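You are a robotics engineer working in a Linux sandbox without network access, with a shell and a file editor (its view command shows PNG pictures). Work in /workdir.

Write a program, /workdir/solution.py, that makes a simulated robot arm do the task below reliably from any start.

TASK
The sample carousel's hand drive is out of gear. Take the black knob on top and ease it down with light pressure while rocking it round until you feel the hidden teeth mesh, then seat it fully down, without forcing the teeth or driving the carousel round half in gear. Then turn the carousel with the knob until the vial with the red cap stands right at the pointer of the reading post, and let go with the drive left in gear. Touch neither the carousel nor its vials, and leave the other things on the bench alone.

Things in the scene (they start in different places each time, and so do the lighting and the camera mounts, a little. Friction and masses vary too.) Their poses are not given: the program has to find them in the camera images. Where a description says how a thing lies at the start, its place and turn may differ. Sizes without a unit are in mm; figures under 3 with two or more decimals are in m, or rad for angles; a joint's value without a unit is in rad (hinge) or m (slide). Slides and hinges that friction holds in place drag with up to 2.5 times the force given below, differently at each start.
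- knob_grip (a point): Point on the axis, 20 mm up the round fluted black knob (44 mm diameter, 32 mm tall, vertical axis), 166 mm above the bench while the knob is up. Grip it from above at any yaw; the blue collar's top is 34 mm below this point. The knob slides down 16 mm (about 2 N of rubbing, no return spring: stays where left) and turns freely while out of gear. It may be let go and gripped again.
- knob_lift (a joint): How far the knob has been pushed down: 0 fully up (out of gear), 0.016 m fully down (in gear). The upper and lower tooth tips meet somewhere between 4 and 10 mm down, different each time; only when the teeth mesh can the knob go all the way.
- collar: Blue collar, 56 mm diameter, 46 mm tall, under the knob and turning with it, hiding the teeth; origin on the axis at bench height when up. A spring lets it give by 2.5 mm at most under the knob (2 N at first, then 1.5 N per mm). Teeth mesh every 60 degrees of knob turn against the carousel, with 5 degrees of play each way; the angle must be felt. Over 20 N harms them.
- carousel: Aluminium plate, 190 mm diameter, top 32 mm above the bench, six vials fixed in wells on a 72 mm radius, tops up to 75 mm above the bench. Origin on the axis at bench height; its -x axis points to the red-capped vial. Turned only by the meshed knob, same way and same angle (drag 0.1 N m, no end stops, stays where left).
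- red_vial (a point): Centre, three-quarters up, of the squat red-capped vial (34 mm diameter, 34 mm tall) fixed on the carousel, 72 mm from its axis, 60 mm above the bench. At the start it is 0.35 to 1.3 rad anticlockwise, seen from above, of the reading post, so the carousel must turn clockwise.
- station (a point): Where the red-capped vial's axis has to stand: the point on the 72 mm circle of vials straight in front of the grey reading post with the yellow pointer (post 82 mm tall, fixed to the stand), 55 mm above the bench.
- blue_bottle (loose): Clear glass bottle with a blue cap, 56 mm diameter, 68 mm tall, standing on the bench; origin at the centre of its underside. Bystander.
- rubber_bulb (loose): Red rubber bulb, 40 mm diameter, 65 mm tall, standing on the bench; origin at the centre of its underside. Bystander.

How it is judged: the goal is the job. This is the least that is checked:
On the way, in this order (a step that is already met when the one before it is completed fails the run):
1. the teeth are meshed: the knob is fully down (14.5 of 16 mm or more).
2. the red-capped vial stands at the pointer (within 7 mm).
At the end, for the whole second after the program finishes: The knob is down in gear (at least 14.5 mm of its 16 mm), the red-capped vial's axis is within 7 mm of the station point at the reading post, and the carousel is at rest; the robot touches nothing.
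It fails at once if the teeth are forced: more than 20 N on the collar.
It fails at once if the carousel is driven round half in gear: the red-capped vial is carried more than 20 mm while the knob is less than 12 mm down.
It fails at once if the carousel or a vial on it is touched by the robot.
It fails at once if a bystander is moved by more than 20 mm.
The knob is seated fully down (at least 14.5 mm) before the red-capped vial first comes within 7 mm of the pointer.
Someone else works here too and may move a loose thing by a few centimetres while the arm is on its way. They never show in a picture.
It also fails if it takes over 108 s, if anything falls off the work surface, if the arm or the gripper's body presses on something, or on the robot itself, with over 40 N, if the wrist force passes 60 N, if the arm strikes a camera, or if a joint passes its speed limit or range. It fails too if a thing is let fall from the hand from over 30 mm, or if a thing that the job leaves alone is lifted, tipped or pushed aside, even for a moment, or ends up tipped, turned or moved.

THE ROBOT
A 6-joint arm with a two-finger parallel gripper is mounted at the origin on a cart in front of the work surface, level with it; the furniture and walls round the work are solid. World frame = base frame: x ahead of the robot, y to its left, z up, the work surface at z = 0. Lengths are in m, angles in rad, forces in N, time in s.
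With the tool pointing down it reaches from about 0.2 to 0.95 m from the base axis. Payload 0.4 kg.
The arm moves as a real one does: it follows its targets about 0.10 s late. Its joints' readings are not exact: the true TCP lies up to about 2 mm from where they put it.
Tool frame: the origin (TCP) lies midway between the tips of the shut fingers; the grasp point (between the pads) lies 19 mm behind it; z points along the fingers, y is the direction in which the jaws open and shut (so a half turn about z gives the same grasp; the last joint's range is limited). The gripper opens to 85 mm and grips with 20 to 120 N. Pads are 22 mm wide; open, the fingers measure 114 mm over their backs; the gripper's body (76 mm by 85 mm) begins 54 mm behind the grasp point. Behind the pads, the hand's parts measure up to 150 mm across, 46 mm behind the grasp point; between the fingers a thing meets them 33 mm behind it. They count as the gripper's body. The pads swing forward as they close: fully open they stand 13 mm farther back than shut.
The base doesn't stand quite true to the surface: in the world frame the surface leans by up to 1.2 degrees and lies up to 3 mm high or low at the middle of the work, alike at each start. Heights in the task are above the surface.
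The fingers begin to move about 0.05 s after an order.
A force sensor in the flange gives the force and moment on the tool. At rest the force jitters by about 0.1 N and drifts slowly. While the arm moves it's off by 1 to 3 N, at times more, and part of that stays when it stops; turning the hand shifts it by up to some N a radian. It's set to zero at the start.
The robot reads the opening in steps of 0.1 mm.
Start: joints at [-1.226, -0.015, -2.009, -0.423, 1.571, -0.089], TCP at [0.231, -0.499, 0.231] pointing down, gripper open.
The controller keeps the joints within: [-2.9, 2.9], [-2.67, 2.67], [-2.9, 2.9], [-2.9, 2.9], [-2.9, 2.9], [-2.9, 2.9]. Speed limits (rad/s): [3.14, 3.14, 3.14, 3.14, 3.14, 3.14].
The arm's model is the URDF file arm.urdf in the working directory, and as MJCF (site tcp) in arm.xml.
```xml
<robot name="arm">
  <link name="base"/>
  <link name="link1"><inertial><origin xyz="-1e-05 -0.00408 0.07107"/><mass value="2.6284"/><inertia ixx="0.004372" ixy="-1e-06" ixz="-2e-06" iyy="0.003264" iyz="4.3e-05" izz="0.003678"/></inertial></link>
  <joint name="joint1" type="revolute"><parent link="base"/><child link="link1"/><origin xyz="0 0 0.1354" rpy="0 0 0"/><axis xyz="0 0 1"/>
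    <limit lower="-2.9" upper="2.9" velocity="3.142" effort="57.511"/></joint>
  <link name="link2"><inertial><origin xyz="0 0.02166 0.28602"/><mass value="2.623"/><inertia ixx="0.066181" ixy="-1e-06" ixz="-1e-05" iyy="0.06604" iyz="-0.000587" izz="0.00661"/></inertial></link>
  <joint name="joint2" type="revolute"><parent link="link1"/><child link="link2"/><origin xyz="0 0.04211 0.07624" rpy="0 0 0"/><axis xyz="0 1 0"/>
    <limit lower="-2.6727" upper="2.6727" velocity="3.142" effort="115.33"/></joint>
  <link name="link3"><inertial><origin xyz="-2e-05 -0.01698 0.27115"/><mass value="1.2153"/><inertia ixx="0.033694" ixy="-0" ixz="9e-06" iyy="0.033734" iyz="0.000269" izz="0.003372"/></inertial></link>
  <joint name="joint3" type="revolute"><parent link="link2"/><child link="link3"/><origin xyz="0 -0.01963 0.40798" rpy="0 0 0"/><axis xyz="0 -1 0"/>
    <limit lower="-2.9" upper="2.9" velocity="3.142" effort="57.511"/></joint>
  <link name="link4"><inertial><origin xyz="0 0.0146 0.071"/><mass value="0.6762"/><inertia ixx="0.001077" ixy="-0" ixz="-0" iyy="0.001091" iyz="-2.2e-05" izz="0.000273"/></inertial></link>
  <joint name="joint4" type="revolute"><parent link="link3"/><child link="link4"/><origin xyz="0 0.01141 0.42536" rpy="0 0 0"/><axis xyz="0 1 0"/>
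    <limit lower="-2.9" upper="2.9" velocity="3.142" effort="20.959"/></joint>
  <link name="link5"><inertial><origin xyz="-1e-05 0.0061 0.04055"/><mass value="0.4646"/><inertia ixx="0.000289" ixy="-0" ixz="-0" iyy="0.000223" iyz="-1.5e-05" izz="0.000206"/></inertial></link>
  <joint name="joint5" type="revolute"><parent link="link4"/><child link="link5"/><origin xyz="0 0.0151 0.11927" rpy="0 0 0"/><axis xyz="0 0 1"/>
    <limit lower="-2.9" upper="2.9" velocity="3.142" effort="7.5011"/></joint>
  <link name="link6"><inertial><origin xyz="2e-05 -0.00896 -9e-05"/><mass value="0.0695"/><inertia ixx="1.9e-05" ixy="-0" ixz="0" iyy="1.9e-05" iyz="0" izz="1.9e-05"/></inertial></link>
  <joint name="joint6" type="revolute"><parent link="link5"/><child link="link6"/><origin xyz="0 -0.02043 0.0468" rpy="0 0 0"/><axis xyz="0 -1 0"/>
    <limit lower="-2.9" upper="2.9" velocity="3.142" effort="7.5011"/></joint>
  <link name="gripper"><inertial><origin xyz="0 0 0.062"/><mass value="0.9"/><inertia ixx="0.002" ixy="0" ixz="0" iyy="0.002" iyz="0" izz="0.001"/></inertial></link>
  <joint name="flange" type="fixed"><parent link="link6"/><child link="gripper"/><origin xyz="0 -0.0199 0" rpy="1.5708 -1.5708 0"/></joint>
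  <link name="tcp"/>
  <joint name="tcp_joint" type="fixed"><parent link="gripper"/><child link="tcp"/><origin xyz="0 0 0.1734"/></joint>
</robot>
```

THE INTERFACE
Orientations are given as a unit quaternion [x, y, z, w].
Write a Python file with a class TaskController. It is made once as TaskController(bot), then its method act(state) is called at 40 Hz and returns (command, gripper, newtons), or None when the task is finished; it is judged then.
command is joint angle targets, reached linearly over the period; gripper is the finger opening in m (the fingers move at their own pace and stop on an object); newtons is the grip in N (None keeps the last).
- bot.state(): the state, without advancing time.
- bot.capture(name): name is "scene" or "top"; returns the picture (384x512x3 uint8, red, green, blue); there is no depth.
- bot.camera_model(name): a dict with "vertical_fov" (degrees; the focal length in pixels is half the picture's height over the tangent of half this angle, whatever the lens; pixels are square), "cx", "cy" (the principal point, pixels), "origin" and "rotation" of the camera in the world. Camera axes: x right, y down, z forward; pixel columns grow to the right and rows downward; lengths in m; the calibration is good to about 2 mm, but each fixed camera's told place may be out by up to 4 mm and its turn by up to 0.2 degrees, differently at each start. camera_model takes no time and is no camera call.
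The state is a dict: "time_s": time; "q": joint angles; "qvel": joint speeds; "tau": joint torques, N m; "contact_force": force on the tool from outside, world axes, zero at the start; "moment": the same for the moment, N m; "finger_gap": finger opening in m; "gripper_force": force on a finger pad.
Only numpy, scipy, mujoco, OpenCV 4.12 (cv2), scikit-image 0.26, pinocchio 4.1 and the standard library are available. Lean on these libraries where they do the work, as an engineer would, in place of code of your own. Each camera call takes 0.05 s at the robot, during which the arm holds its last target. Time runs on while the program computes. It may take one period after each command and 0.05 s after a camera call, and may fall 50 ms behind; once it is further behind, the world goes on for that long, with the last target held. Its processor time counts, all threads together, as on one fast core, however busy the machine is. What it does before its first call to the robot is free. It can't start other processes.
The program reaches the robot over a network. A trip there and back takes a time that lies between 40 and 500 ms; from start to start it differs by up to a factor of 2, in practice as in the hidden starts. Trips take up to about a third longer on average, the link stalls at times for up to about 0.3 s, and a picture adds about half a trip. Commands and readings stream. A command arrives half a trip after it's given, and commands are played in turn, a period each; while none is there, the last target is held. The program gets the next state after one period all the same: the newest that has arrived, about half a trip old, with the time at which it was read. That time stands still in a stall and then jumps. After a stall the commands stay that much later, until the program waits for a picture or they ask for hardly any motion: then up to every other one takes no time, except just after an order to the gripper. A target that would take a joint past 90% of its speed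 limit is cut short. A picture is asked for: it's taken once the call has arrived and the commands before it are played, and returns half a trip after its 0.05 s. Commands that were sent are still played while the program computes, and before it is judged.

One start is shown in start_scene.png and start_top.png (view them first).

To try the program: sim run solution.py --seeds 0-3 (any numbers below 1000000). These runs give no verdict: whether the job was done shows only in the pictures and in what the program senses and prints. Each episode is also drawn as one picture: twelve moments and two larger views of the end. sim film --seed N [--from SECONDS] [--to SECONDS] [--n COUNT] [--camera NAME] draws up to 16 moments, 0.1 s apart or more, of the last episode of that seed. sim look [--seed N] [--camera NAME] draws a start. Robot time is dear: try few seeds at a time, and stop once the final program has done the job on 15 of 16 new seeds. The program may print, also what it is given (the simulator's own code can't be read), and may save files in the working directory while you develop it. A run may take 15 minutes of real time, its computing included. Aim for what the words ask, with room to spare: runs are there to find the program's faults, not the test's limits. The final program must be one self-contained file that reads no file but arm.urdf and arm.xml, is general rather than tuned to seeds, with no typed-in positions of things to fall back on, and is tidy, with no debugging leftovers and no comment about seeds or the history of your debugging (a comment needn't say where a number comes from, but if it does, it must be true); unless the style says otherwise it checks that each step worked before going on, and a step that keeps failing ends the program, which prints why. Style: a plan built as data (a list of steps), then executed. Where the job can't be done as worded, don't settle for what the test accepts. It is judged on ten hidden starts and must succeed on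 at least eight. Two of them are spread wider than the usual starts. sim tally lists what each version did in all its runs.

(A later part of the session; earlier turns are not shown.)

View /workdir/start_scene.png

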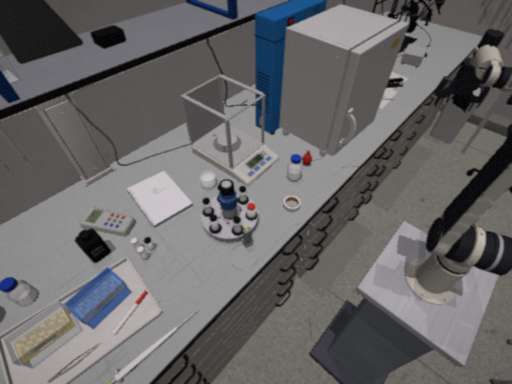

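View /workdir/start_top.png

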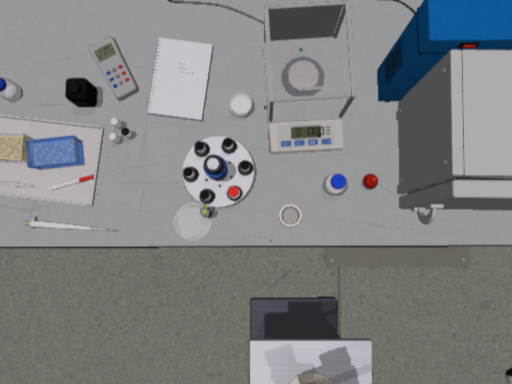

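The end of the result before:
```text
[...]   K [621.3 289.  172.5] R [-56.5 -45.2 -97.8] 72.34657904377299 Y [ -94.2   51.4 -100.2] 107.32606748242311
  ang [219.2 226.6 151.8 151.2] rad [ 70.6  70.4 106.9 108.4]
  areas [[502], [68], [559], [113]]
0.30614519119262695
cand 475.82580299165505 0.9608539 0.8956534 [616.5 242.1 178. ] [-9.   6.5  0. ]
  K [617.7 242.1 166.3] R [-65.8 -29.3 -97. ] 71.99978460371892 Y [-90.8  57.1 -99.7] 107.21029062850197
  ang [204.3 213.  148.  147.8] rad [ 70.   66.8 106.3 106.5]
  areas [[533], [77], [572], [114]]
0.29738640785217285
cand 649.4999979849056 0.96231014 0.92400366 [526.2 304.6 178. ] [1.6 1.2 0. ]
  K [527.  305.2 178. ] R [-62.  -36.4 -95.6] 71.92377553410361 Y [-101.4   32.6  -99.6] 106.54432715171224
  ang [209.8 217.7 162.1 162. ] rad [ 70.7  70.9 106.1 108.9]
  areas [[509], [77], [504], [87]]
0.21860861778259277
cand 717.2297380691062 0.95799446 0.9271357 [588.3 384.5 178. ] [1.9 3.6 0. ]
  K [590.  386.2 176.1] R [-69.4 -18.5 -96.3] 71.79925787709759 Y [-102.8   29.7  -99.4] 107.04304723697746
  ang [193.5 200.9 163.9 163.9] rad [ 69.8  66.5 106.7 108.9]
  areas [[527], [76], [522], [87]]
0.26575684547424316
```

```bash
cd /workdir; cat > part_head.py <<'E'
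import cv2
import mujoco
import numpy as np
from scipy.spatial.transform import Rotation
from skimage.measure import label, regionprops
from collections import deque
PERIOD=0.025
KNOB_RADIUS=.022;DISC_RADIUS=.015;KNOB_TOP=.178
class Arm:
    """Kinematics of the arm for poses (x, y, z, yaw) with the tool pointing down."""

    def __init__(self):
        self.model = mujoco.MjModel.from_xml_path("arm.xml")
        self.data = mujoco.MjData(self.model)
        self.site = self.model.site("tcp").id

    def _frame(self, q):
        self.data.qpos[:] = q
        mujoco.mj_kinematics(self.model, self.data)
        return self.data.site_xpos[self.site].copy(), self.data.site_xmat[self.site].reshape(3, 3).copy()

    def pose(self, q):
        position, frame = self._frame(q)
        return np.append(position, np.arctan2(frame[1, 0], frame[0, 0]))

    def joints(self, pose, q):
        """The joint angles for a pose, nearest to q."""
        cos, sin = np.cos(pose[3]), np.sin(pose[3])
        wanted = np.array([[cos, sin, 0], [sin, -cos, 0], [0, 0, -1]])
        jacobian = np.zeros((6, 6))
        for _ in range(20):
            position, frame = self._frame(q)
            error = np.append(pose[:3] - position, Rotation.from_matrix(wanted @ frame.T).as_rotvec())
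            if np.abs(error).max() < 1e-6:
                return q
            mujoco.mj_comPos(self.model, self.data)
            mujoco.mj_jacSite(self.model, self.data, jacobian[:3], jacobian[3:], self.site)
            q = q + np.linalg.solve(jacobian, error)
        raise RuntimeError("the pose is out of reach")
E
python - <<'E'
exec(open('part_head.py').read())
a=Arm();q=np.array([-1.226, -0.015, -2.009, -0.423, 1.571, -0.089]);p=a.pose(q);print(p)
for P in ([.2,-.3,.33,p[3]],[.36,0,.33,p[3]+.8],[.6,.3,.3,p[3]+1.6],[.6,.3,.15,p[3]+1.6],[.6,.3,.15,p[3]+2.6]):
    q=a.joints(np.array(P),q);print(q.round(2))
E
cat > exp1_tail.py <<'E'
import pickle,time,os
def tri(vs,ps):
    A=0;b=0
    for v,p in zip(vs,ps):
        d=p-v.origin;d/=np.linalg.norm(d);M=np.eye(3)-np.outer(d,d);A=A+M;b=b+M@p
    return np.linalg.solve(A,b)
class TaskController:
    def __init__(s,bot):
        s.arm=Arm();s.bot=bot;s.q=np.array(bot.state()['q']);s.p=s.arm.pose(s.q);s.g=.085;s.log=[];s.tag='';s.gen=s.run()
    def act(s,st):
        s.st=st
        try: next(s.gen)
        except StopIteration:
            pickle.dump(s.log,open('data/e1_%d.pkl'%round(s.K[0]*1e4),'wb'));return None
        s.q=s.arm.joints(s.p,s.q)
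        s.log.append(dict(st,cmd=s.p.copy(),g=s.g,tag=s.tag,pose=s.arm.pose(st['q'])))
        return s.q,s.g,20
    def move(s,p,T,smooth=True):
        p0=s.p.copy();n=int(T/PERIOD)
        for i in range(1,n+1):
            u=i/n
            if smooth:u=u**3*(10-15*u+6*u*u)
            s.p=p0+(np.array(p)-p0)*u;yield
    def wait(s,T):
        for _ in range(int(T/PERIOD)):yield
    def F(s,n=10): return np.mean([l['contact_force'] for l in s.log[-n:]],0)
    def run(s):
        T=View(s.bot,'top');S=View(s.bot,'scene')
        k=max([T.knob_top(np.r_[p[:2],.178]) for p,a in T.blobs('blue',.12) if 1e-4<a<4e-3],key=lambda x:x[1])[0]
        K=tri((T,S),(k,S.knob_top(k)[0]));K[2]=(K[2]+.178)/2;s.K=K;print(K)
        y=s.p[3]
        yield from s.move([.2,-.3,.33,y],1.5)
        yield from s.move([.36,0,.33,y+.8],1.5)
        y+=1.6
        yield from s.move([K[0],K[1],.26,y],2)
        yield from s.move([K[0],K[1],K[2]-.012-.019,y],2)
        for rep in range(3):
            s.tag='pre%d'%rep
            yield from s.wait(1.2);F0=s.F()
            s.tag='close%d'%rep
            s.g=.064
            while s.g>.036:
                s.g-=.010*PERIOD;yield
                if np.linalg.norm((s.F(2)-F0)[:2])>15:break
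            yield from s.wait(1.2)
            s.tag='centre%d'%rep
            for i in range(160):
                s.g=max(s.g-.005*PERIOD,.03)
                f=(s.F(2)-F0)[:2];s.p[:2]+=np.clip(f*.00004,-.002,.002)*PERIOD;yield
            print(s.p,s.F()-F0,s.st['finger_gap'])
            if rep<2:
                s.tag='open';s.g=.07;yield from s.wait(.6)
                yield from s.move(s.p+[0,0,0,1.57*(1 if rep==0 else -1)],1.5)
        s.tag='stiff'
        for d in ([.0005,0,0,0],[-.0005,0,0,0],[0,.0005,0,0],[0,-.0005,0,0]):
            yield from s.move(s.p+d,.5);yield from s.wait(.6)
        s.tag='rot'
        yield from s.move(s.p+[0,0,0,.5],3,False);yield from s.wait(.6)
        yield from s.move(s.p+[0,0,0,-.5],3,False);yield from s.wait(1)
        s.tag='down';F0=s.F();z0=s.p[2]
        while s.p[2]>z0-.015 and (s.F(4)-F0)[2]<7:
            s.p[2]-=.001*PERIOD;yield
        yield from s.wait(1.5)
        s.tag='rot2'
        yield from s.move(s.p+[0,0,0,.5],4,False);yield from s.wait(1)
E
cat part_head.py part_vision.py exp1_tail.py > exp1.py; sim run exp1.py --seeds 0-1
cat > pl.py <<'E'
import pickle,sys,numpy as np
import cv2
def plot(f,out,t0=0,t1=1e9):
    L=pickle.load(open(f,'rb'));L=[l for i,l in enumerate(L) if t0<=i*.025<=t1];t=np.arange(len(L))*.025+t0
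    g=lambda k:np.array([l[k] for l in L])
    c,p=g('cmd'),g('pose');ref=c[len(c)//2];yaw=np.unwrap(p[:,3]);yaw+=2*np.pi*np.round((c[0,3]-yaw[0])/2/np.pi)
    P=[('Fx Fy',g('contact_force')[:,:2]),('Fz',g('contact_force')[:,2:]),('Mx My Mz',g('moment')),('Mz',g('moment')[:,2:]),('xy cmd/meas',1e3*np.c_[c[:,:2]-ref[:2],p[:,:2]-ref[:2]]),('z cmd/meas',1e3*np.c_[c[:,2],p[:,2]]),('yaw',np.degrees(np.c_[c[:,3],yaw])),('gap,cmd,force',np.c_[g('finger_gap')*1e3,g('g')*1e3,g('gripper_force')])]
    W,H=1500,170;ims=[];cols=[(0,0,220),(0,150,0),(220,0,0),(0,160,220)];tags=g('tag')
    for n,Y in P:
        im=np.full((H,W,3),255,np.uint8);lo,hi=Y.min(),Y.max()+1e-9
        X=(50+(t-t[0])/(t[-1]-t[0])*(W-55)).astype(int)
        for v in np.linspace(lo,hi,5):
            y=int(H-10-(v-lo)/(hi-lo)*(H-20));cv2.line(im,(50,y),(W,y),(225,)*3);cv2.putText(im,'%.4g'%v,(0,y+4),0,.38,(0,0,0))
        for i in range(1,len(L)):
            if tags[i]!=tags[i-1]:
                cv2.line(im,(X[i],0),(X[i],H),(190,)*3)
                if n=='Fz':cv2.putText(im,'%s'%(tags[i]),(X[i],25+12*(i%3)),0,.4,(0,0,0))
                if n=='Mz':cv2.putText(im,'%.0f'%(t[i]),(X[i],25),0,.4,(0,0,0))
        for j in range(Y.shape[1]):cv2.polylines(im,[np.c_[X,H-10-(Y[:,j]-lo)/(hi-lo)*(H-20)].astype(np.int32)],False,cols[j])
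        cv2.putText(im,n,(55,12),0,.45,(0,0,0));ims.append(im)
    cv2.imwrite(out,np.vstack(ims))
if __name__=='__main__':plot(sys.argv[1],sys.argv[2],*map(float,sys.argv[3:]))
E
i=0; for f in data/e1_*; do python pl.py $f p$i.png 7.5; i=$((i+1)); done
```

```text
[ 0.23128735 -0.49892934  0.23112191 -1.13700367]
[-1.12 -0.61 -2.19 -0.    1.57  0.02]
[-0.14 -0.61 -2.19 -0.    1.57  0.2 ]
[ 0.39  0.22 -1.58 -0.23  1.57 -0.07]
[ 0.39  0.36 -1.78 -0.57  1.57 -0.07]
[ 0.39  0.36 -1.78 -0.57  1.57 -1.07]
seed 0: ran (73.94 s, 0.08 s of it while the program computed)
  peaks (forces smoothed over 0.04 s; joint_speed as a share of its limit): {'wrist_N': 14.73, 'joint_speed': 0.63}
  printed:
    [0.62127483 0.2890147  0.17524898]
    [0.62124834 0.2891293  0.14424898 0.46296884] [-0.17068338  0.66237428  1.32862929] 0.04355
    [0.62160596 0.28935708 0.14424898 2.03296884] [1.48014992 1.72708751 1.58183284] 0.043416
    [0.62149034 0.2893746  0.14424898 0.46296884] [-0.58221187  0.31305389  0.3595019 ] 0.04355
seed 1: ran (71.14 s, 0.14 s of it while the program computed)
  peaks (forces smoothed over 0.04 s; joint_speed as a share of its limit): {'wrist_N': 18.78, 'joint_speed': 0.63}
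  printed:
    [0.52378256 0.36491645 0.17848779]
    [0.52403397 0.36391008 0.14748779 0.46296107] [ 0.99885045 -5.70565418  3.80312334] 0.043416
    [0.52589707 0.36498329 0.14748779 2.03296107] [ 8.89683294  4.70917312 -4.56790821] 0.043282
    [0.52602993 0.36422581 0.14748779 0.46296107] [ 0.85909424 -4.57352112  3.98082675] 0.043282
seed 0 drawn, picture: /workdir/pics/film_8_0.png
seed 1 drawn, picture: /workdir/pics/film_8_1.png
2 run
```

View /workdir/p0.png

View /workdir/p1.png

View /workdir/pics/film_8_1.png

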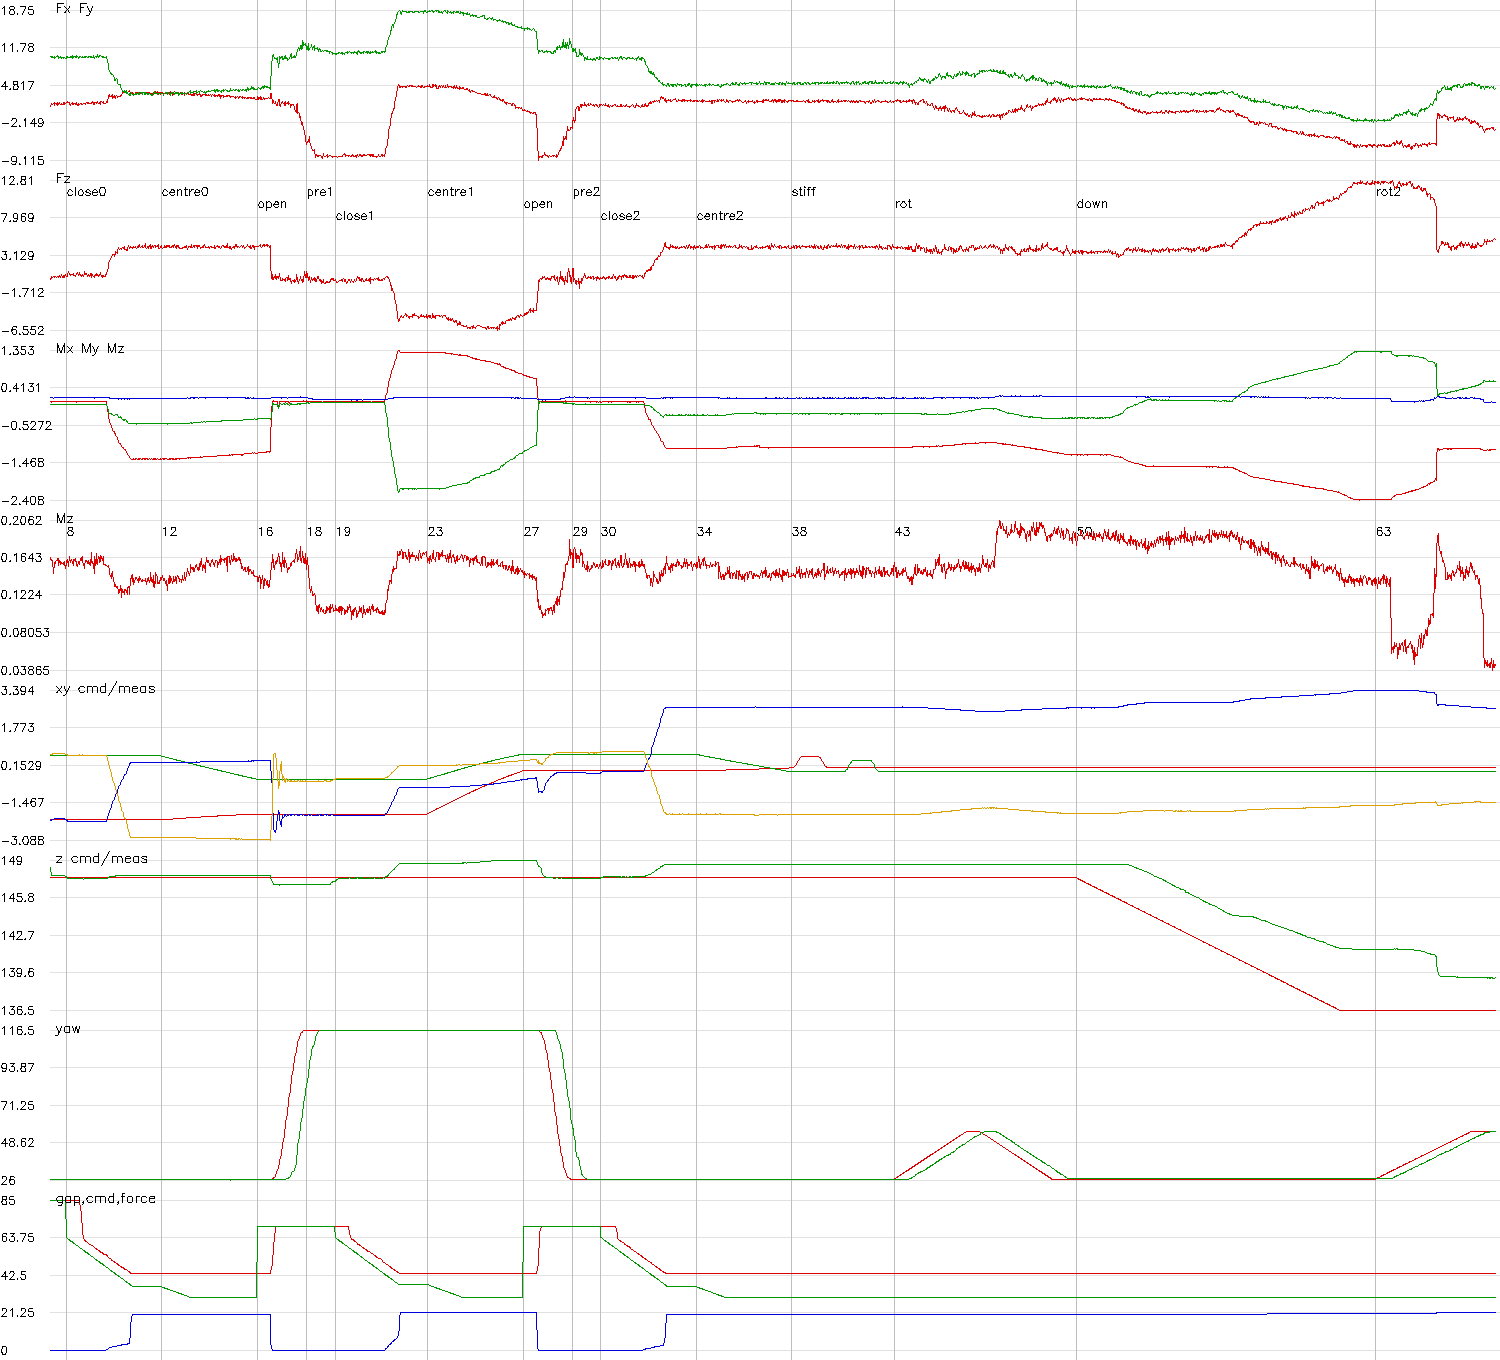

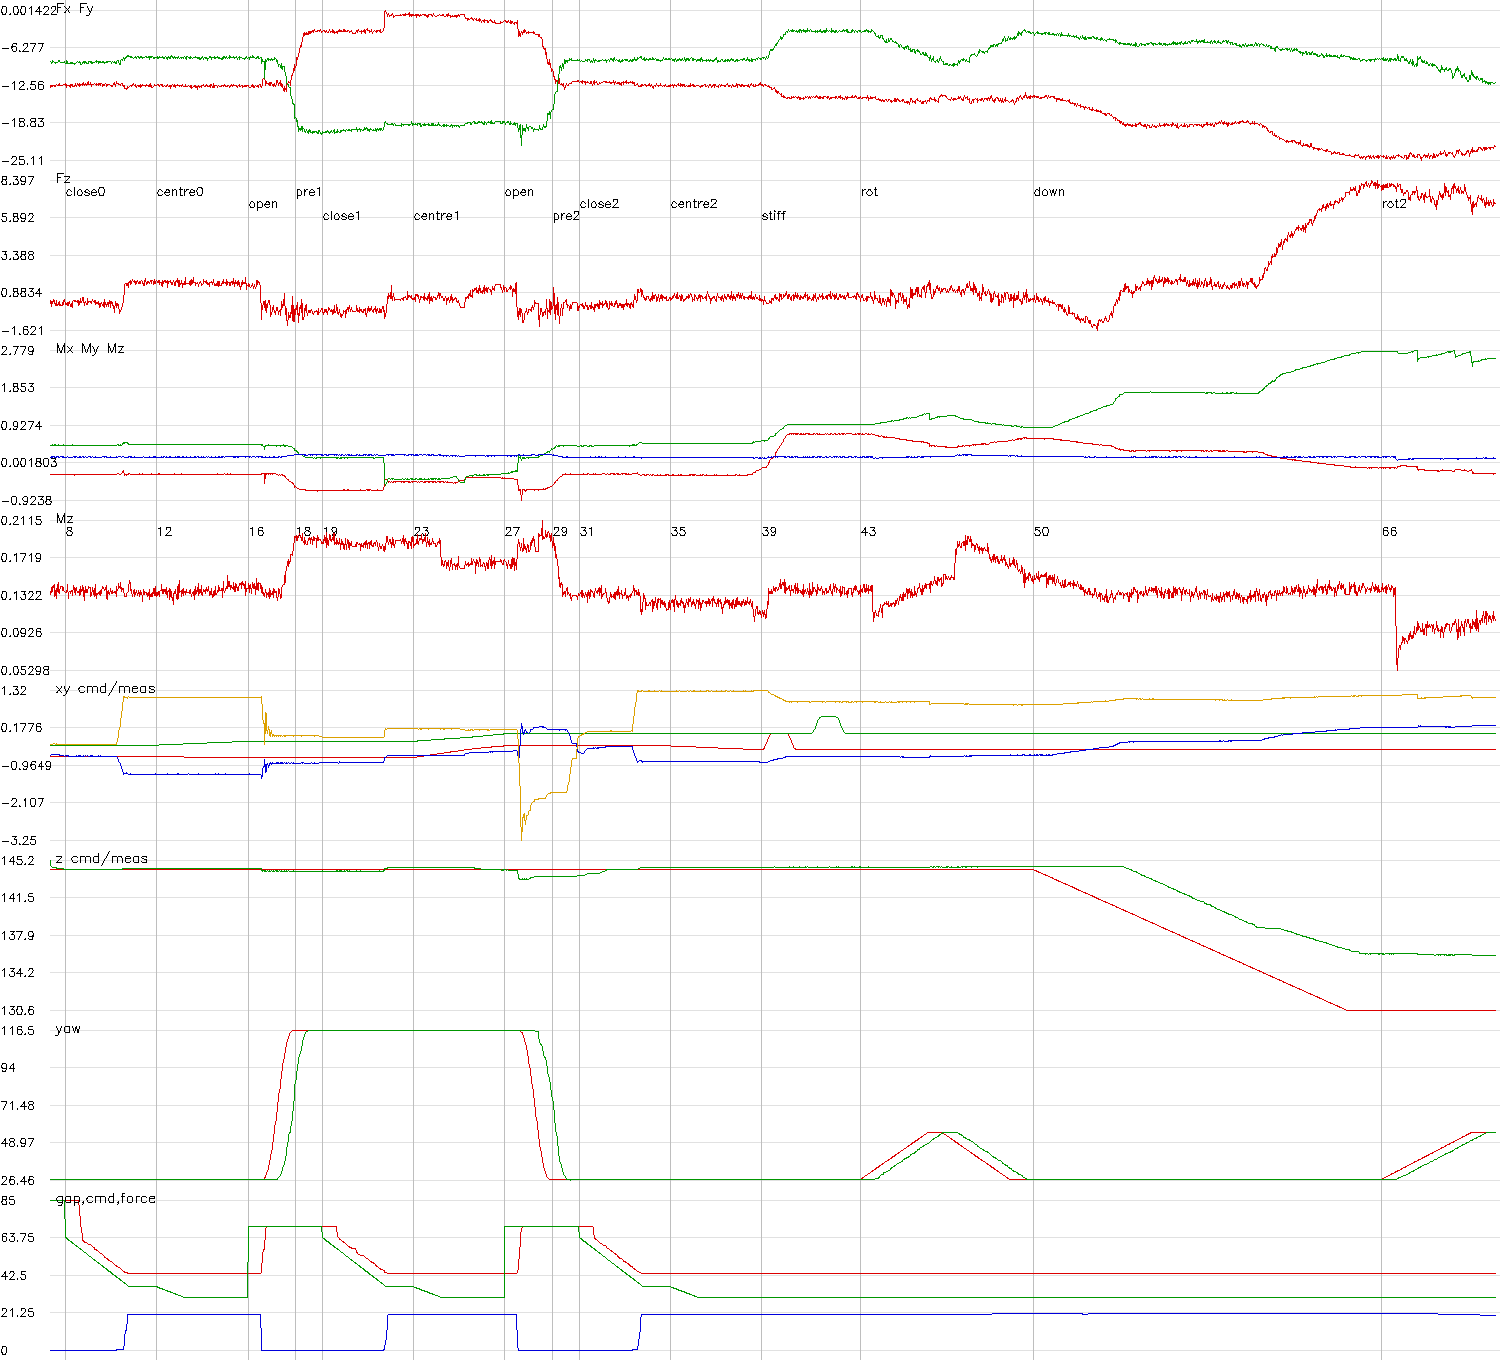

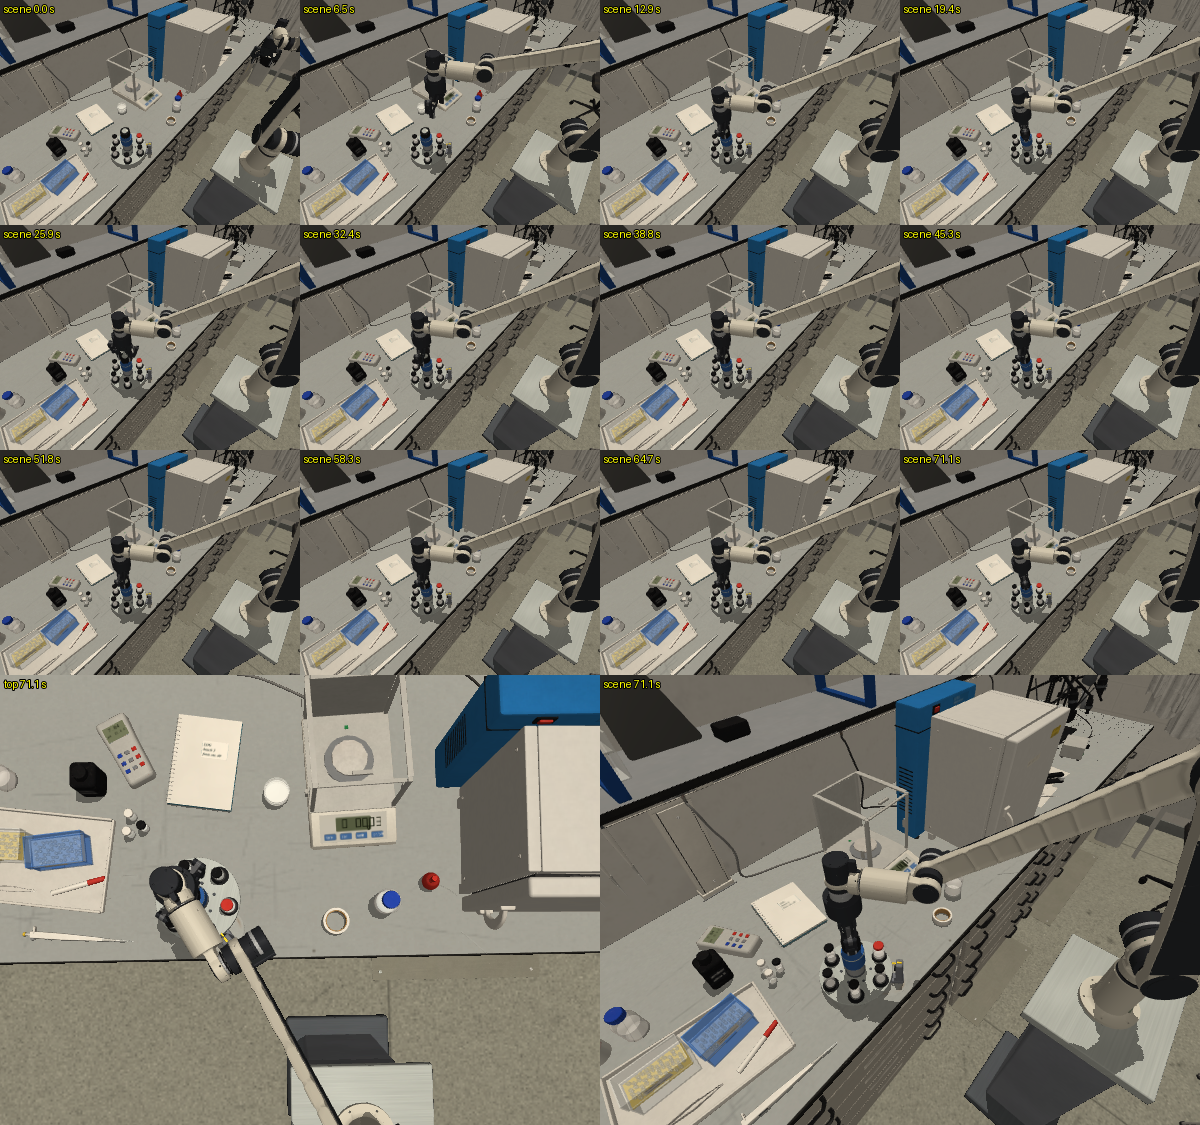

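```bash
cd /workdir; cat > an.py <<'E'
import pickle,glob
exec(open('part_head.py').read())
np.set_printoptions(precision=2,suppress=True,linewidth=200)
a=Arm()
for f in sorted(glob.glob('data/e1_*')):
    L=pickle.load(open(f,'rb'));print(f)
    qc=[];q=L[0]['q']
    for l in L:q=a.joints(l['cmd'],q);qc.append(q)
    for i in list(range(280,2000,120))+list(range(2000,len(L),30)):
        l=L[i];m=lambda k:np.mean([x[k] for x in L[i-3:i+3]],0)
        P,R=a._frame(l['q'])
        print('%5.1f %-8s'%(i*.025,l['tag']),'lag %.2f'%(i*.025-l['time_s']),'e',(qc[i-26]-l['q'])*1e3,'tau',m('tau'),'F',m('contact_force'),'M',m('moment'),'z %.2f'%(P[2]*1e3),'tilt',R[:2,2]*1e3)
E
python an.py
```

```text
data/e1_5238.pkl
  7.0 pre0     lag -1.46 e [-0.09  4.44 -3.51 -8.31  0.05  0.04] tau [  1.14 -14.62  10.79  -3.45   0.15   0.15] F [ 1.33 10.06  0.14] M [ 0.06 -0.01  0.16] z 171.04 tilt [-0.29 -0.22]
 10.0 close0   lag -1.47 e [ 0.2  -0.01 -0.05  0.28  2.4  -5.04] tau [  0.7  -14.7   10.31  -3.12   0.4    0.15] F [2.82 7.5  2.3 ] M [-0.43 -0.23  0.15] z 147.55 tilt [ 1.49 -1.91]
 13.0 centre0  lag -1.48 e [ 3.87  0.   -0.15  0.57  8.3  -5.18] tau [  3.15 -14.8   10.25  -3.01   1.35   0.12] F [3.19 3.32 3.98] M [-1.38 -0.5   0.14] z 147.67 tilt [ 4.8 -6.8]
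 16.0 centre0  lag -1.48 e [ 3.05 -0.57 -0.91  0.36  7.73 -6.1 ] tau [  2.59 -15.76   9.61  -3.09   1.35  -0.17] F [2.39 4.19 4.18] M [-1.23 -0.38  0.15] z 147.66 tilt [ 4.49 -6.33]
 19.0 pre1     lag -1.43 e [ 0.16 -0.88  0.15  0.21 -0.23  0.  ] tau [  1.32 -21.95  10.52  -2.76  -0.02  -0.15] F [-8.34 11.13 -0.44] M [0.05 0.04 0.1 ] z 146.88 tilt [-0.83 -0.21]
 22.0 close1   lag -1.48 e [ 0.03 -0.02 -0.89  3.29  0.21  0.27] tau [  1.3  -22.52  10.91  -1.26  -0.09   0.03] F [ 3.56 17.78 -4.12] M [ 1.23 -2.01  0.16] z 148.48 tilt [3.69 1.92]
 25.0 centre1  lag -1.44 e [0.04 1.34 0.54 3.93 0.21 0.29] tau [  1.3  -20.08  12.06  -0.97  -0.09   0.03] F [ 3.86 17.96 -6.28] M [ 1.19 -1.96  0.16] z 148.72 tilt [4.19 2.21]
 28.0 open     lag -1.48 e [-0.18  3.27  2.72  0.25  0.12  0.08] tau [  1.1  -14.65  14.86  -2.14  -0.09   0.03] F [-8.51 11.18  0.01] M [0.06 0.04 0.11] z 148.21 tilt [0.75 0.3 ]
 31.0 close2   lag -1.48 e [-0.21 -0.01 -0.15 -0.07  0.1  -0.06] tau [ -0.1  -14.88  15.1   -2.27   0.09  -0.15] F [0.99 9.89 0.21] M [ 0.05 -0.01  0.16] z 147.55 tilt [ 0.11 -0.05]
 34.0 close2   lag -1.46 e [ 3.56  0.12 -1.93  0.01  6.24 -0.03] tau [  2.15 -14.96  13.79  -2.35   1.01  -0.16] F [1.95 4.74 4.1 ] M [-1.12 -0.28  0.16] z 148.57 tilt [ 4.91 -4.36]
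 37.0 centre2  lag -1.48 e [ 3.18 -0.21 -2.38 -0.11  5.99 -0.1 ] tau [  1.85 -15.54  13.41  -2.4    1.01  -0.17] F [1.79 5.09 4.18] M [-1.05 -0.23  0.14] z 148.57 tilt [ 4.79 -4.14]
 40.0 stiff    lag -1.46 e [ 2.21  0.32 -1.68  0.07  5.9  -0.09] tau [  1.86 -14.76  13.41  -2.34   1.47  -0.17] F [1.79 5.2  4.18] M [-1.1  -0.25  0.15] z 148.58 tilt [ 4.75 -4.06]
 43.0 rot      lag -1.47 e [ 2.61 -0.56 -2.85 -0.23  5.9   0.32] tau [  2.18 -16.19  12.45  -2.46   1.48  -0.05] F [1.8  5.21 4.09] M [-1.09 -0.25  0.15] z 148.57 tilt [ 4.75 -4.07]
 46.0 rot      lag -1.48 e [ 2.59 -0.56 -2.84 -0.24  4.56 -4.45] tau [  2.39 -16.28  12.21  -2.47   1.34  -0.17] F [-0.76  6.73  4.27] M [-0.99 -0.17  0.15] z 148.57 tilt [ 4.06 -2.92]
 49.0 rot      lag -1.47 e [ 2.64 -0.56 -2.84 -0.23  5.11 11.94] tau [  2.4  -16.29  12.21  -2.47   1.3    0.18] F [1.23 5.55 4.28] M [-1.16 -0.36  0.2 ] z 148.57 tilt [ 4.34 -3.39]
 50.0 rot      lag -1.48 e [ 2.68 -0.56 -2.84 -0.24  5.38  9.99] tau [  2.39 -16.28  12.21  -2.47   1.3    0.18] F [2.3  4.7  3.83] M [-1.27 -0.35  0.19] z 148.56 tilt [ 4.46 -3.63]
 50.8 down     lag -1.44 e [ 2.68 -0.57 -2.85 -0.24  5.38  6.16] tau [  2.39 -16.28  12.22  -2.47   1.3    0.18] F [2.17 4.63 3.57] M [-1.28 -0.35  0.19] z 148.56 tilt [ 4.47 -3.63]
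 51.5 down     lag -1.48 e [ 2.69  0.19 -3.31 -1.47  5.38  6.15] tau [  2.4  -14.76  11.76  -3.     1.3    0.18] F [2.12 4.52 3.52] M [-1.28 -0.35  0.19] z 148.56 tilt [ 4.46 -3.63]
 52.2 down     lag -1.48 e [ 2.69  1.26 -3.88 -2.72  5.39  6.15] tau [  2.4  -13.04  11.21  -3.45   1.3    0.18] F [1.38 4.15 3.11] M [-1.34 -0.24  0.19] z 148.57 tilt [ 4.8  -3.44]
 53.0 down     lag -1.48 e [ 2.67  1.48 -4.5  -3.37  5.43  6.14] tau [  2.39 -12.83  10.65  -3.7    1.31   0.18] F [-0.17  3.3   3.89] M [-1.51  0.02  0.18] z 148.18 tilt [ 4.98 -3.39]
 53.8 down     lag -1.47 e [ 2.68  1.49 -4.73 -3.73  5.45  6.13] tau [  2.39 -12.87  10.46  -3.81   1.3    0.18] F [-0.31  3.36  3.63] M [-1.56  0.1   0.18] z 147.49 tilt [ 4.89 -3.46]
 54.5 down     lag -1.48 e [ 2.69  1.47 -4.72 -3.7   5.47  6.13] tau [  2.39 -12.87  10.46  -3.81   1.3    0.18] F [-0.24  3.23  3.72] M [-1.57  0.09  0.18] z 146.72 tilt [ 4.9  -3.48]
 55.2 down     lag -1.48 e [ 2.68  1.47 -4.71 -3.72  5.49  6.14] tau [  2.4  -12.89  10.45  -3.81   1.3    0.18] F [0.05 3.16 3.72] M [-1.58  0.08  0.18] z 145.97 tilt [ 4.89 -3.51]
 56.0 down     lag -1.47 e [ 2.69  1.49 -4.72 -3.75  5.52  6.14] tau [  2.4  -12.91  10.45  -3.81   1.3    0.18] F [0.03 3.24 4.03] M [-1.58  0.08  0.19] z 145.23 tilt [ 4.9  -3.54]
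 56.8 down     lag -1.47 e [ 2.69  1.48 -4.71 -3.74  5.54  6.15] tau [  2.4  -12.91  10.44  -3.81   1.31   0.18] F [-0.09  3.33  4.32] M [-1.58  0.07  0.19] z 144.46 tilt [ 4.9  -3.56]
 57.5 down     lag -1.47 e [ 2.68  2.15 -4.98 -3.9   5.57  6.12] tau [  2.4  -11.87  10.25  -3.85   1.3    0.18] F [-1.41  2.36  6.11] M [-1.77  0.36  0.18] z 144.25 tilt [ 5.58 -3.2 ]
 58.2 down     lag -1.48 e [ 2.68  2.6  -5.11 -3.98  5.59  6.11] tau [  2.4  -11.23  10.14  -3.9    1.3    0.18] F [-2.38  1.74  7.23] M [-1.89  0.55  0.17] z 143.84 tilt [ 6.04 -2.96]
 59.0 down     lag -1.48 e [ 2.68  2.88 -5.19 -4.03  5.64  6.1 ] tau [  2.39 -10.82  10.07  -3.91   1.3    0.18] F [-3.44  0.7   7.81] M [-1.97  0.67  0.16] z 143.30 tilt [ 6.33 -2.85]
 59.8 down     lag -1.44 e [ 2.68  3.18 -5.29 -4.15  5.66  6.09] tau [  2.4  -10.43  10.    -3.93   1.3    0.17] F [-4.1   0.4   8.62] M [-2.05  0.78  0.15] z 142.78 tilt [ 6.58 -2.72]
 60.5 down     lag -1.48 e [ 2.68  3.42 -5.35 -4.13  5.69  6.03] tau [  2.4  -10.03   9.93  -3.96   1.31   0.16] F [-4.71 -0.1   9.78] M [-2.12  0.89  0.15] z 142.21 tilt [ 6.87 -2.59]
 61.2 down     lag -1.48 e [ 2.68  3.68 -5.43 -4.16  5.72  6.01] tau [ 2.39 -9.62  9.86 -3.98  1.31  0.16] F [-4.98 -0.68 10.4 ] M [-2.2   1.    0.15] z 141.66 tilt [ 7.15 -2.46]
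 62.0 down     lag -1.47 e [ 2.66  4.47 -5.74 -4.45  5.77  5.93] tau [ 2.39 -8.54  9.68 -4.03  1.3   0.16] F [-6.54 -1.79 12.37] M [-2.4   1.3   0.14] z 141.55 tilt [ 7.88 -2.1 ]
 62.8 down     lag -1.47 e [ 2.66  4.48 -5.71 -4.42  5.77  5.92] tau [ 2.4  -8.56  9.68 -4.04  1.3   0.16] F [-6.45 -1.76 12.42] M [-2.4   1.31  0.14] z 141.55 tilt [ 7.89 -2.09]
 63.5 rot2     lag -1.48 e [ 2.67  4.48 -5.72 -4.41  5.74  5.45] tau [ 2.4  -8.56  9.68 -4.04  1.3  -0.2 ] F [-6.37 -1.61 12.57] M [-2.38  1.3   0.1 ] z 141.55 tilt [ 7.89 -2.06]
 64.2 rot2     lag -1.47 e [ 2.66  4.32 -5.74 -4.13  5.46  2.45] tau [ 2.4  -8.81  9.68 -3.93  1.31 -0.25] F [-6.47 -0.07 12.48] M [-2.2   1.21  0.07] z 141.51 tilt [ 7.88 -1.73]
 65.0 rot2     lag -1.48 e [ 2.64  3.91 -5.7  -4.13  5.17  1.53] tau [ 2.4  -9.49  9.68 -3.93  1.3  -0.23] F [-6.29  0.49 11.1 ] M [-2.03  1.11  0.08] z 141.22 tilt [ 7.34 -1.72]
 65.8 rot2     lag -1.48 e [ 2.68  1.52 -4.68 -3.56  4.06  1.87] tau [  2.41 -12.98  10.42  -3.73   1.26  -0.17] F [-0.9   4.36  4.56] M [-1.12  0.27  0.15] z 139.26 tilt [ 4.32 -2.18]
 66.5 rot2     lag -1.48 e [ 2.69  1.47 -4.65 -3.6   3.65  0.81] tau [  2.42 -13.04  10.42  -3.73   1.18  -0.17] F [-1.56  4.62  4.46] M [-1.11  0.37  0.15] z 139.21 tilt [ 4.01 -1.89]
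 67.2 rot2     lag -1.45 e [ 2.69  1.44 -4.63 -3.64  3.38 -3.54] tau [  2.41 -13.09  10.42  -3.73   1.14  -0.2 ] F [-2.9   4.47  4.31] M [-1.14  0.51  0.12] z 139.17 tilt [ 3.8 -1.7]
data/e1_6213.pkl
  7.0 pre0     lag -1.47 e [-0.01  1.64 -1.36 -3.41  0.02  0.02] tau [  1.31 -16.72  10.92  -3.45   0.15   0.15] F [-12.43  -8.36   0.23] M [-0.28  0.41  0.13] z 166.37 tilt [-0.38 -0.16]
 10.0 close0   lag -1.49 e [-0.01 -0.   -0.    0.11  0.01 -0.08] tau [  1.24 -16.71  10.47  -3.16   0.17   0.15] F [-12.56  -8.7    0.07] M [-0.29  0.42  0.13] z 144.27 tilt [0.11 0.03]
 13.0 centre0  lag -1.45 e [-1.35  0.07 -0.11  0.18 -2.9  -0.95] tau [  1.   -16.7   10.48  -3.15   0.02   0.15] F [-12.65  -7.96   1.52] M [-0.29  0.45  0.13] z 144.38 tilt [-0.7   2.84]
 16.0 centre0  lag -1.49 e [-1.22  0.11 -0.05  0.2  -2.9  -0.85] tau [  1.11 -16.64  10.52  -3.15   0.02   0.17] F [-12.77  -8.09   1.62] M [-0.29  0.45  0.14] z 144.38 tilt [-0.7   2.84]
 19.0 pre1     lag -1.49 e [-0.24 -0.07  0.24  0.13 -0.26  0.03] tau [  0.67 -17.07  11.06  -3.04  -0.07  -0.15] F [ -3.54 -20.47  -0.46] M [-0.7   0.11  0.19] z 144.10 tilt [-0.26  0.18]
 22.0 close1   lag -1.44 e [-0.23 -0.07  0.23  0.13 -0.02  0.07] tau [ -0.54 -17.81  12.28  -2.72  -0.13  -0.03] F [ -3.6  -19.94  -0.33] M [-0.68  0.12  0.18] z 144.10 tilt [-0.17 -0.05]
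 25.0 centre1  lag -1.48 e [-0.12  0.23  0.29  0.95 -1.11 -0.93] tau [ -0.65 -16.91  12.87  -1.86  -0.14  -0.18] F [ -1.07 -19.36   0.5 ] M [-0.49 -0.37  0.17] z 144.41 tilt [0.43 1.36]
 28.0 open     lag -1.48 e [ 0.16 -0.6   0.45 -2.01  3.65  0.21] tau [ -0.97 -16.8   13.45  -2.23  -0.05  -0.08] F [ -3.76 -19.63  -0.55] M [-0.64  0.08  0.19] z 143.27 tilt [-1.56 -4.5 ]
 31.0 close2   lag -1.49 e [-0.13 -0.6   0.03  0.02  0.02 -0.05] tau [  1.34 -23.48  15.29  -3.4    0.15   0.12] F [-12.15  -8.42  -0.1 ] M [-0.29  0.41  0.13] z 143.82 tilt [-0.57 -0.23]
 34.0 close2   lag -1.49 e [-1.17  0.22 -0.15  0.02 -2.74 -0.08] tau [  1.02 -24.86  15.19  -3.41   0.1    0.07] F [-12.58  -8.3    0.54] M [-0.31  0.47  0.12] z 144.48 tilt [-0.62  2.7 ]
 37.0 centre2  lag -1.49 e [-1.13  0.13 -0.28 -0.02 -2.74 -0.04] tau [  1.06 -25.02  15.08  -3.42   0.1    0.08] F [-12.63  -8.5    0.54] M [-0.31  0.47  0.12] z 144.48 tilt [-0.62  2.7 ]
 40.0 stiff    lag -1.49 e [-1.15  0.98  0.94  0.42 -1.69  0.22] tau [ -4.54 -21.56  14.76  -3.11  -1.44   0.09] F [-14.61  -3.5    0.64] M [0.71 0.94 0.14] z 144.49 tilt [-0.18  1.74]
 43.0 rot      lag -1.49 e [-0.88  0.02 -0.43 -0.02 -1.69  0.48] tau [ -4.34 -23.14  13.63  -3.28  -1.44  -0.04] F [-14.68  -3.61   0.51] M [0.7  0.94 0.14] z 144.48 tilt [-0.2   1.73]
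 46.0 rot      lag -1.49 e [-0.92  0.04 -0.43 -0.04 -1.32 -1.41] tau [ -4.33 -23.13  13.63  -3.28  -1.37  -0.18] F [-14.87  -8.25   0.93] M [0.41 1.07 0.14] z 144.50 tilt [-0.06  1.38]
 49.0 rot      lag -1.42 e [-0.92  0.04 -0.45 -0.01 -1.12 19.14] tau [ -4.33 -23.13  13.63  -3.28  -1.35   0.17] F [-15.08  -5.63   0.31] M [0.52 0.94 0.17] z 144.51 tilt [0.04 1.21]
 50.0 rot      lag -1.46 e [-0.91  0.03 -0.45  0.01 -1.12 20.52] tau [ -4.32 -23.12  13.63  -3.28  -1.34   0.17] F [-14.78  -3.71   0.37] M [0.59 0.88 0.16] z 144.51 tilt [0.06 1.22]
 50.8 down     lag -1.48 e [-0.92  0.03 -0.45  0.01 -1.12  5.03] tau [ -4.32 -23.13  13.63  -3.28  -1.35   0.17] F [-14.64  -3.96   0.41] M [0.59 0.86 0.15] z 144.51 tilt [0.06 1.22]
 51.5 down     lag -1.49 e [-0.91  0.55 -0.74 -0.57 -1.13  5.02] tau [ -4.32 -22.    13.28  -3.54  -1.35   0.17] F [-14.94  -4.05   0.04] M [0.57 0.92 0.15] z 144.52 tilt [0.27 1.31]
 52.2 down     lag -1.48 e [-0.93  1.53 -1.25 -1.58 -1.14  5.  ] tau [ -4.33 -20.37  12.77  -3.88  -1.34   0.17] F [-15.66  -4.42  -0.6 ] M [0.51 1.09 0.14] z 144.54 tilt [0.72 1.49]
 53.0 down     lag -1.48 e [-0.93  2.5  -1.76 -2.56 -1.15  4.98] tau [ -4.32 -18.7   12.25  -4.23  -1.34   0.17] F [-16.66  -4.64  -1.24] M [0.46 1.25 0.13] z 144.56 tilt [1.18 1.69]
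 53.8 down     lag -1.43 e [-0.93  3.53 -1.94 -2.94 -1.18  4.93] tau [ -4.33 -17.08  12.14  -4.33  -1.35   0.17] F [-17.44  -4.95  -0.97] M [0.42 1.41 0.13] z 144.54 tilt [1.94 2.01]
 54.5 down     lag -1.49 e [-0.94  4.22 -2.2  -2.95 -1.18  4.6 ] tau [ -4.32 -16.1   11.92  -4.38  -1.35   0.17] F [-19.25  -5.71   1.22] M [0.3  1.73 0.13] z 144.40 tilt [2.82 2.35]
 55.2 down     lag -1.48 e [-0.93  4.26 -2.21 -2.98 -1.17  4.6 ] tau [ -4.33 -16.12  11.91  -4.38  -1.34   0.17] F [-19.29  -5.78   1.44] M [0.29 1.73 0.13] z 143.68 tilt [2.85 2.34]
 56.0 down     lag -1.48 e [-0.94  4.27 -2.2  -2.99 -1.16  4.61] tau [ -4.33 -16.12  11.91  -4.38  -1.34   0.17] F [-19.35  -5.64   1.68] M [0.29 1.73 0.14] z 142.92 tilt [2.84 2.33]
 56.8 down     lag -1.48 e [-0.93  4.25 -2.2  -2.98 -1.12  4.6 ] tau [ -4.33 -16.14  11.9   -4.38  -1.34   0.17] F [-19.44  -5.62   1.66] M [0.29 1.73 0.14] z 142.16 tilt [2.84 2.29]
 57.5 down     lag -1.49 e [-0.92  4.23 -2.19 -2.94 -1.1   4.6 ] tau [ -4.33 -16.15  11.89  -4.38  -1.35   0.18] F [-19.29  -5.15   1.59] M [0.29 1.73 0.13] z 141.39 tilt [2.85 2.27]
 58.2 down     lag -1.46 e [-0.92  4.26 -2.2  -3.01 -1.08  4.61] tau [ -4.33 -16.15  11.89  -4.37  -1.34   0.17] F [-19.16  -5.38   1.5 ] M [0.29 1.72 0.13] z 140.66 tilt [2.84 2.24]
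 59.0 down     lag -1.49 e [-0.92  4.25 -2.19 -3.02 -1.04  4.58] tau [ -4.33 -16.18  11.88  -4.38  -1.33   0.17] F [-19.15  -5.34   1.23] M [0.28 1.71 0.13] z 139.90 tilt [2.83 2.19]
 59.8 down     lag -1.48 e [-0.92  4.27 -2.19 -3.02 -1.02  4.59] tau [ -4.32 -16.18  11.87  -4.38  -1.33   0.17] F [-18.78  -6.     1.41] M [0.26 1.71 0.13] z 139.16 tilt [2.85 2.19]
 60.5 down     lag -1.45 e [-0.91  4.45 -2.29 -3.1  -1.    4.54] tau [ -4.32 -15.86  11.8   -4.39  -1.33   0.17] F [-19.42  -5.77   1.96] M [0.23 1.8  0.13] z 138.57 tilt [3.05 2.24]
 61.2 down     lag -1.44 e [-0.93  5.26 -2.57 -3.33 -0.98  4.24] tau [ -4.33 -14.72  11.62  -4.46  -1.32   0.17] F [-21.45  -6.66   4.12] M [0.11 2.15 0.13] z 138.48 tilt [3.86 2.52]
 62.0 down     lag -1.48 e [-0.93  5.53 -2.61 -3.29 -0.97  4.12] tau [ -4.32 -14.26  11.55  -4.49  -1.31   0.17] F [-22.24  -6.74   5.16] M [0.06 2.29 0.14] z 137.95 tilt [4.19 2.64]
 62.8 down     lag -1.48 e [-0.93  5.82 -2.7  -3.37 -0.95  4.03] tau [ -4.32 -13.85  11.48  -4.51  -1.31   0.18] F [-23.16  -7.35   5.81] M [-0.    2.41  0.14] z 137.42 tilt [4.47 2.73]
 63.5 down     lag -1.49 e [-0.93  6.1  -2.8  -3.44 -0.94  3.93] tau [ -4.33 -13.44  11.41  -4.53  -1.32   0.17] F [-23.9   -7.77   6.77] M [-0.05  2.54  0.14] z 136.90 tilt [4.76 2.82]
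 64.2 down     lag -1.32 e [-0.93  6.55 -2.99 -3.86 -0.92  3.86] tau [ -4.32 -13.08  11.35  -4.56  -1.32   0.18] F [-24.35  -7.87   7.6 ] M [-0.09  2.65  0.14] z 136.49 tilt [4.98 2.89]
 65.0 down     lag -1.48 e [-0.93  6.61 -2.95 -3.6  -0.89  3.76] tau [ -4.32 -12.77  11.31  -4.58  -1.31   0.17] F [-24.63  -8.44   8.11] M [-0.13  2.74  0.14] z 136.03 tilt [5.25 2.96]
 65.8 rot2     lag -1.48 e [-0.94  6.6  -2.95 -3.6  -0.89  3.76] tau [ -4.33 -12.77  11.3   -4.58  -1.3    0.17] F [-24.56  -8.24   7.88] M [-0.13  2.74  0.14] z 136.02 tilt [5.23 2.96]
 66.5 rot2     lag -1.49 e [-0.93  6.6  -2.95 -3.51 -0.96 -0.56] tau [ -4.32 -12.77  11.31  -4.55  -1.3   -0.23] F [-24.52  -8.23   7.92] M [-0.09  2.69  0.08] z 136.03 tilt [5.29 3.05]
 67.2 rot2     lag -1.47 e [-0.97  6.49 -2.88 -3.44 -0.41 -3.61] tau [ -4.32 -13.01  11.35  -4.52  -1.26  -0.21] F [-24.37  -8.66   7.49] M [-0.14  2.66  0.1 ] z 135.93 tilt [5.38 2.5 ]
 68.0 rot2     lag -1.48 e [-0.96  6.43 -2.92 -3.4  -0.52 -3.68] tau [ -4.32 -13.04  11.33  -4.5   -1.21  -0.22] F [-24.41  -9.24   6.86] M [-0.19  2.65  0.1 ] z 135.92 tilt [5.37 2.61]
 68.8 rot2     lag -1.44 e [-0.96  6.44 -2.92 -3.41 -0.68 -8.94] tau [ -4.33 -13.04  11.34  -4.5   -1.21  -0.23] F [-23.94 -10.58   7.65] M [-0.21  2.74  0.1 ] z 135.93 tilt [5.31 2.75]
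 69.5 rot2     lag -1.47 e [-0.97  6.44 -2.94 -3.36 -0.77 -5.86] tau [ -4.32 -13.04  11.33  -4.49  -1.21  -0.24] F [-23.9  -11.67   7.17] M [-0.21  2.72  0.1 ] z 135.95 tilt [5.35 2.87]
 70.2 rot2     lag -1.48 e [-0.98  6.31 -2.92 -3.24 -0.47 -4.21] tau [ -4.32 -13.22  11.33  -4.44  -1.2   -0.23] F [-23.15 -12.07   6.81] M [-0.28  2.56  0.11] z 135.87 tilt [5.42 2.58]
```

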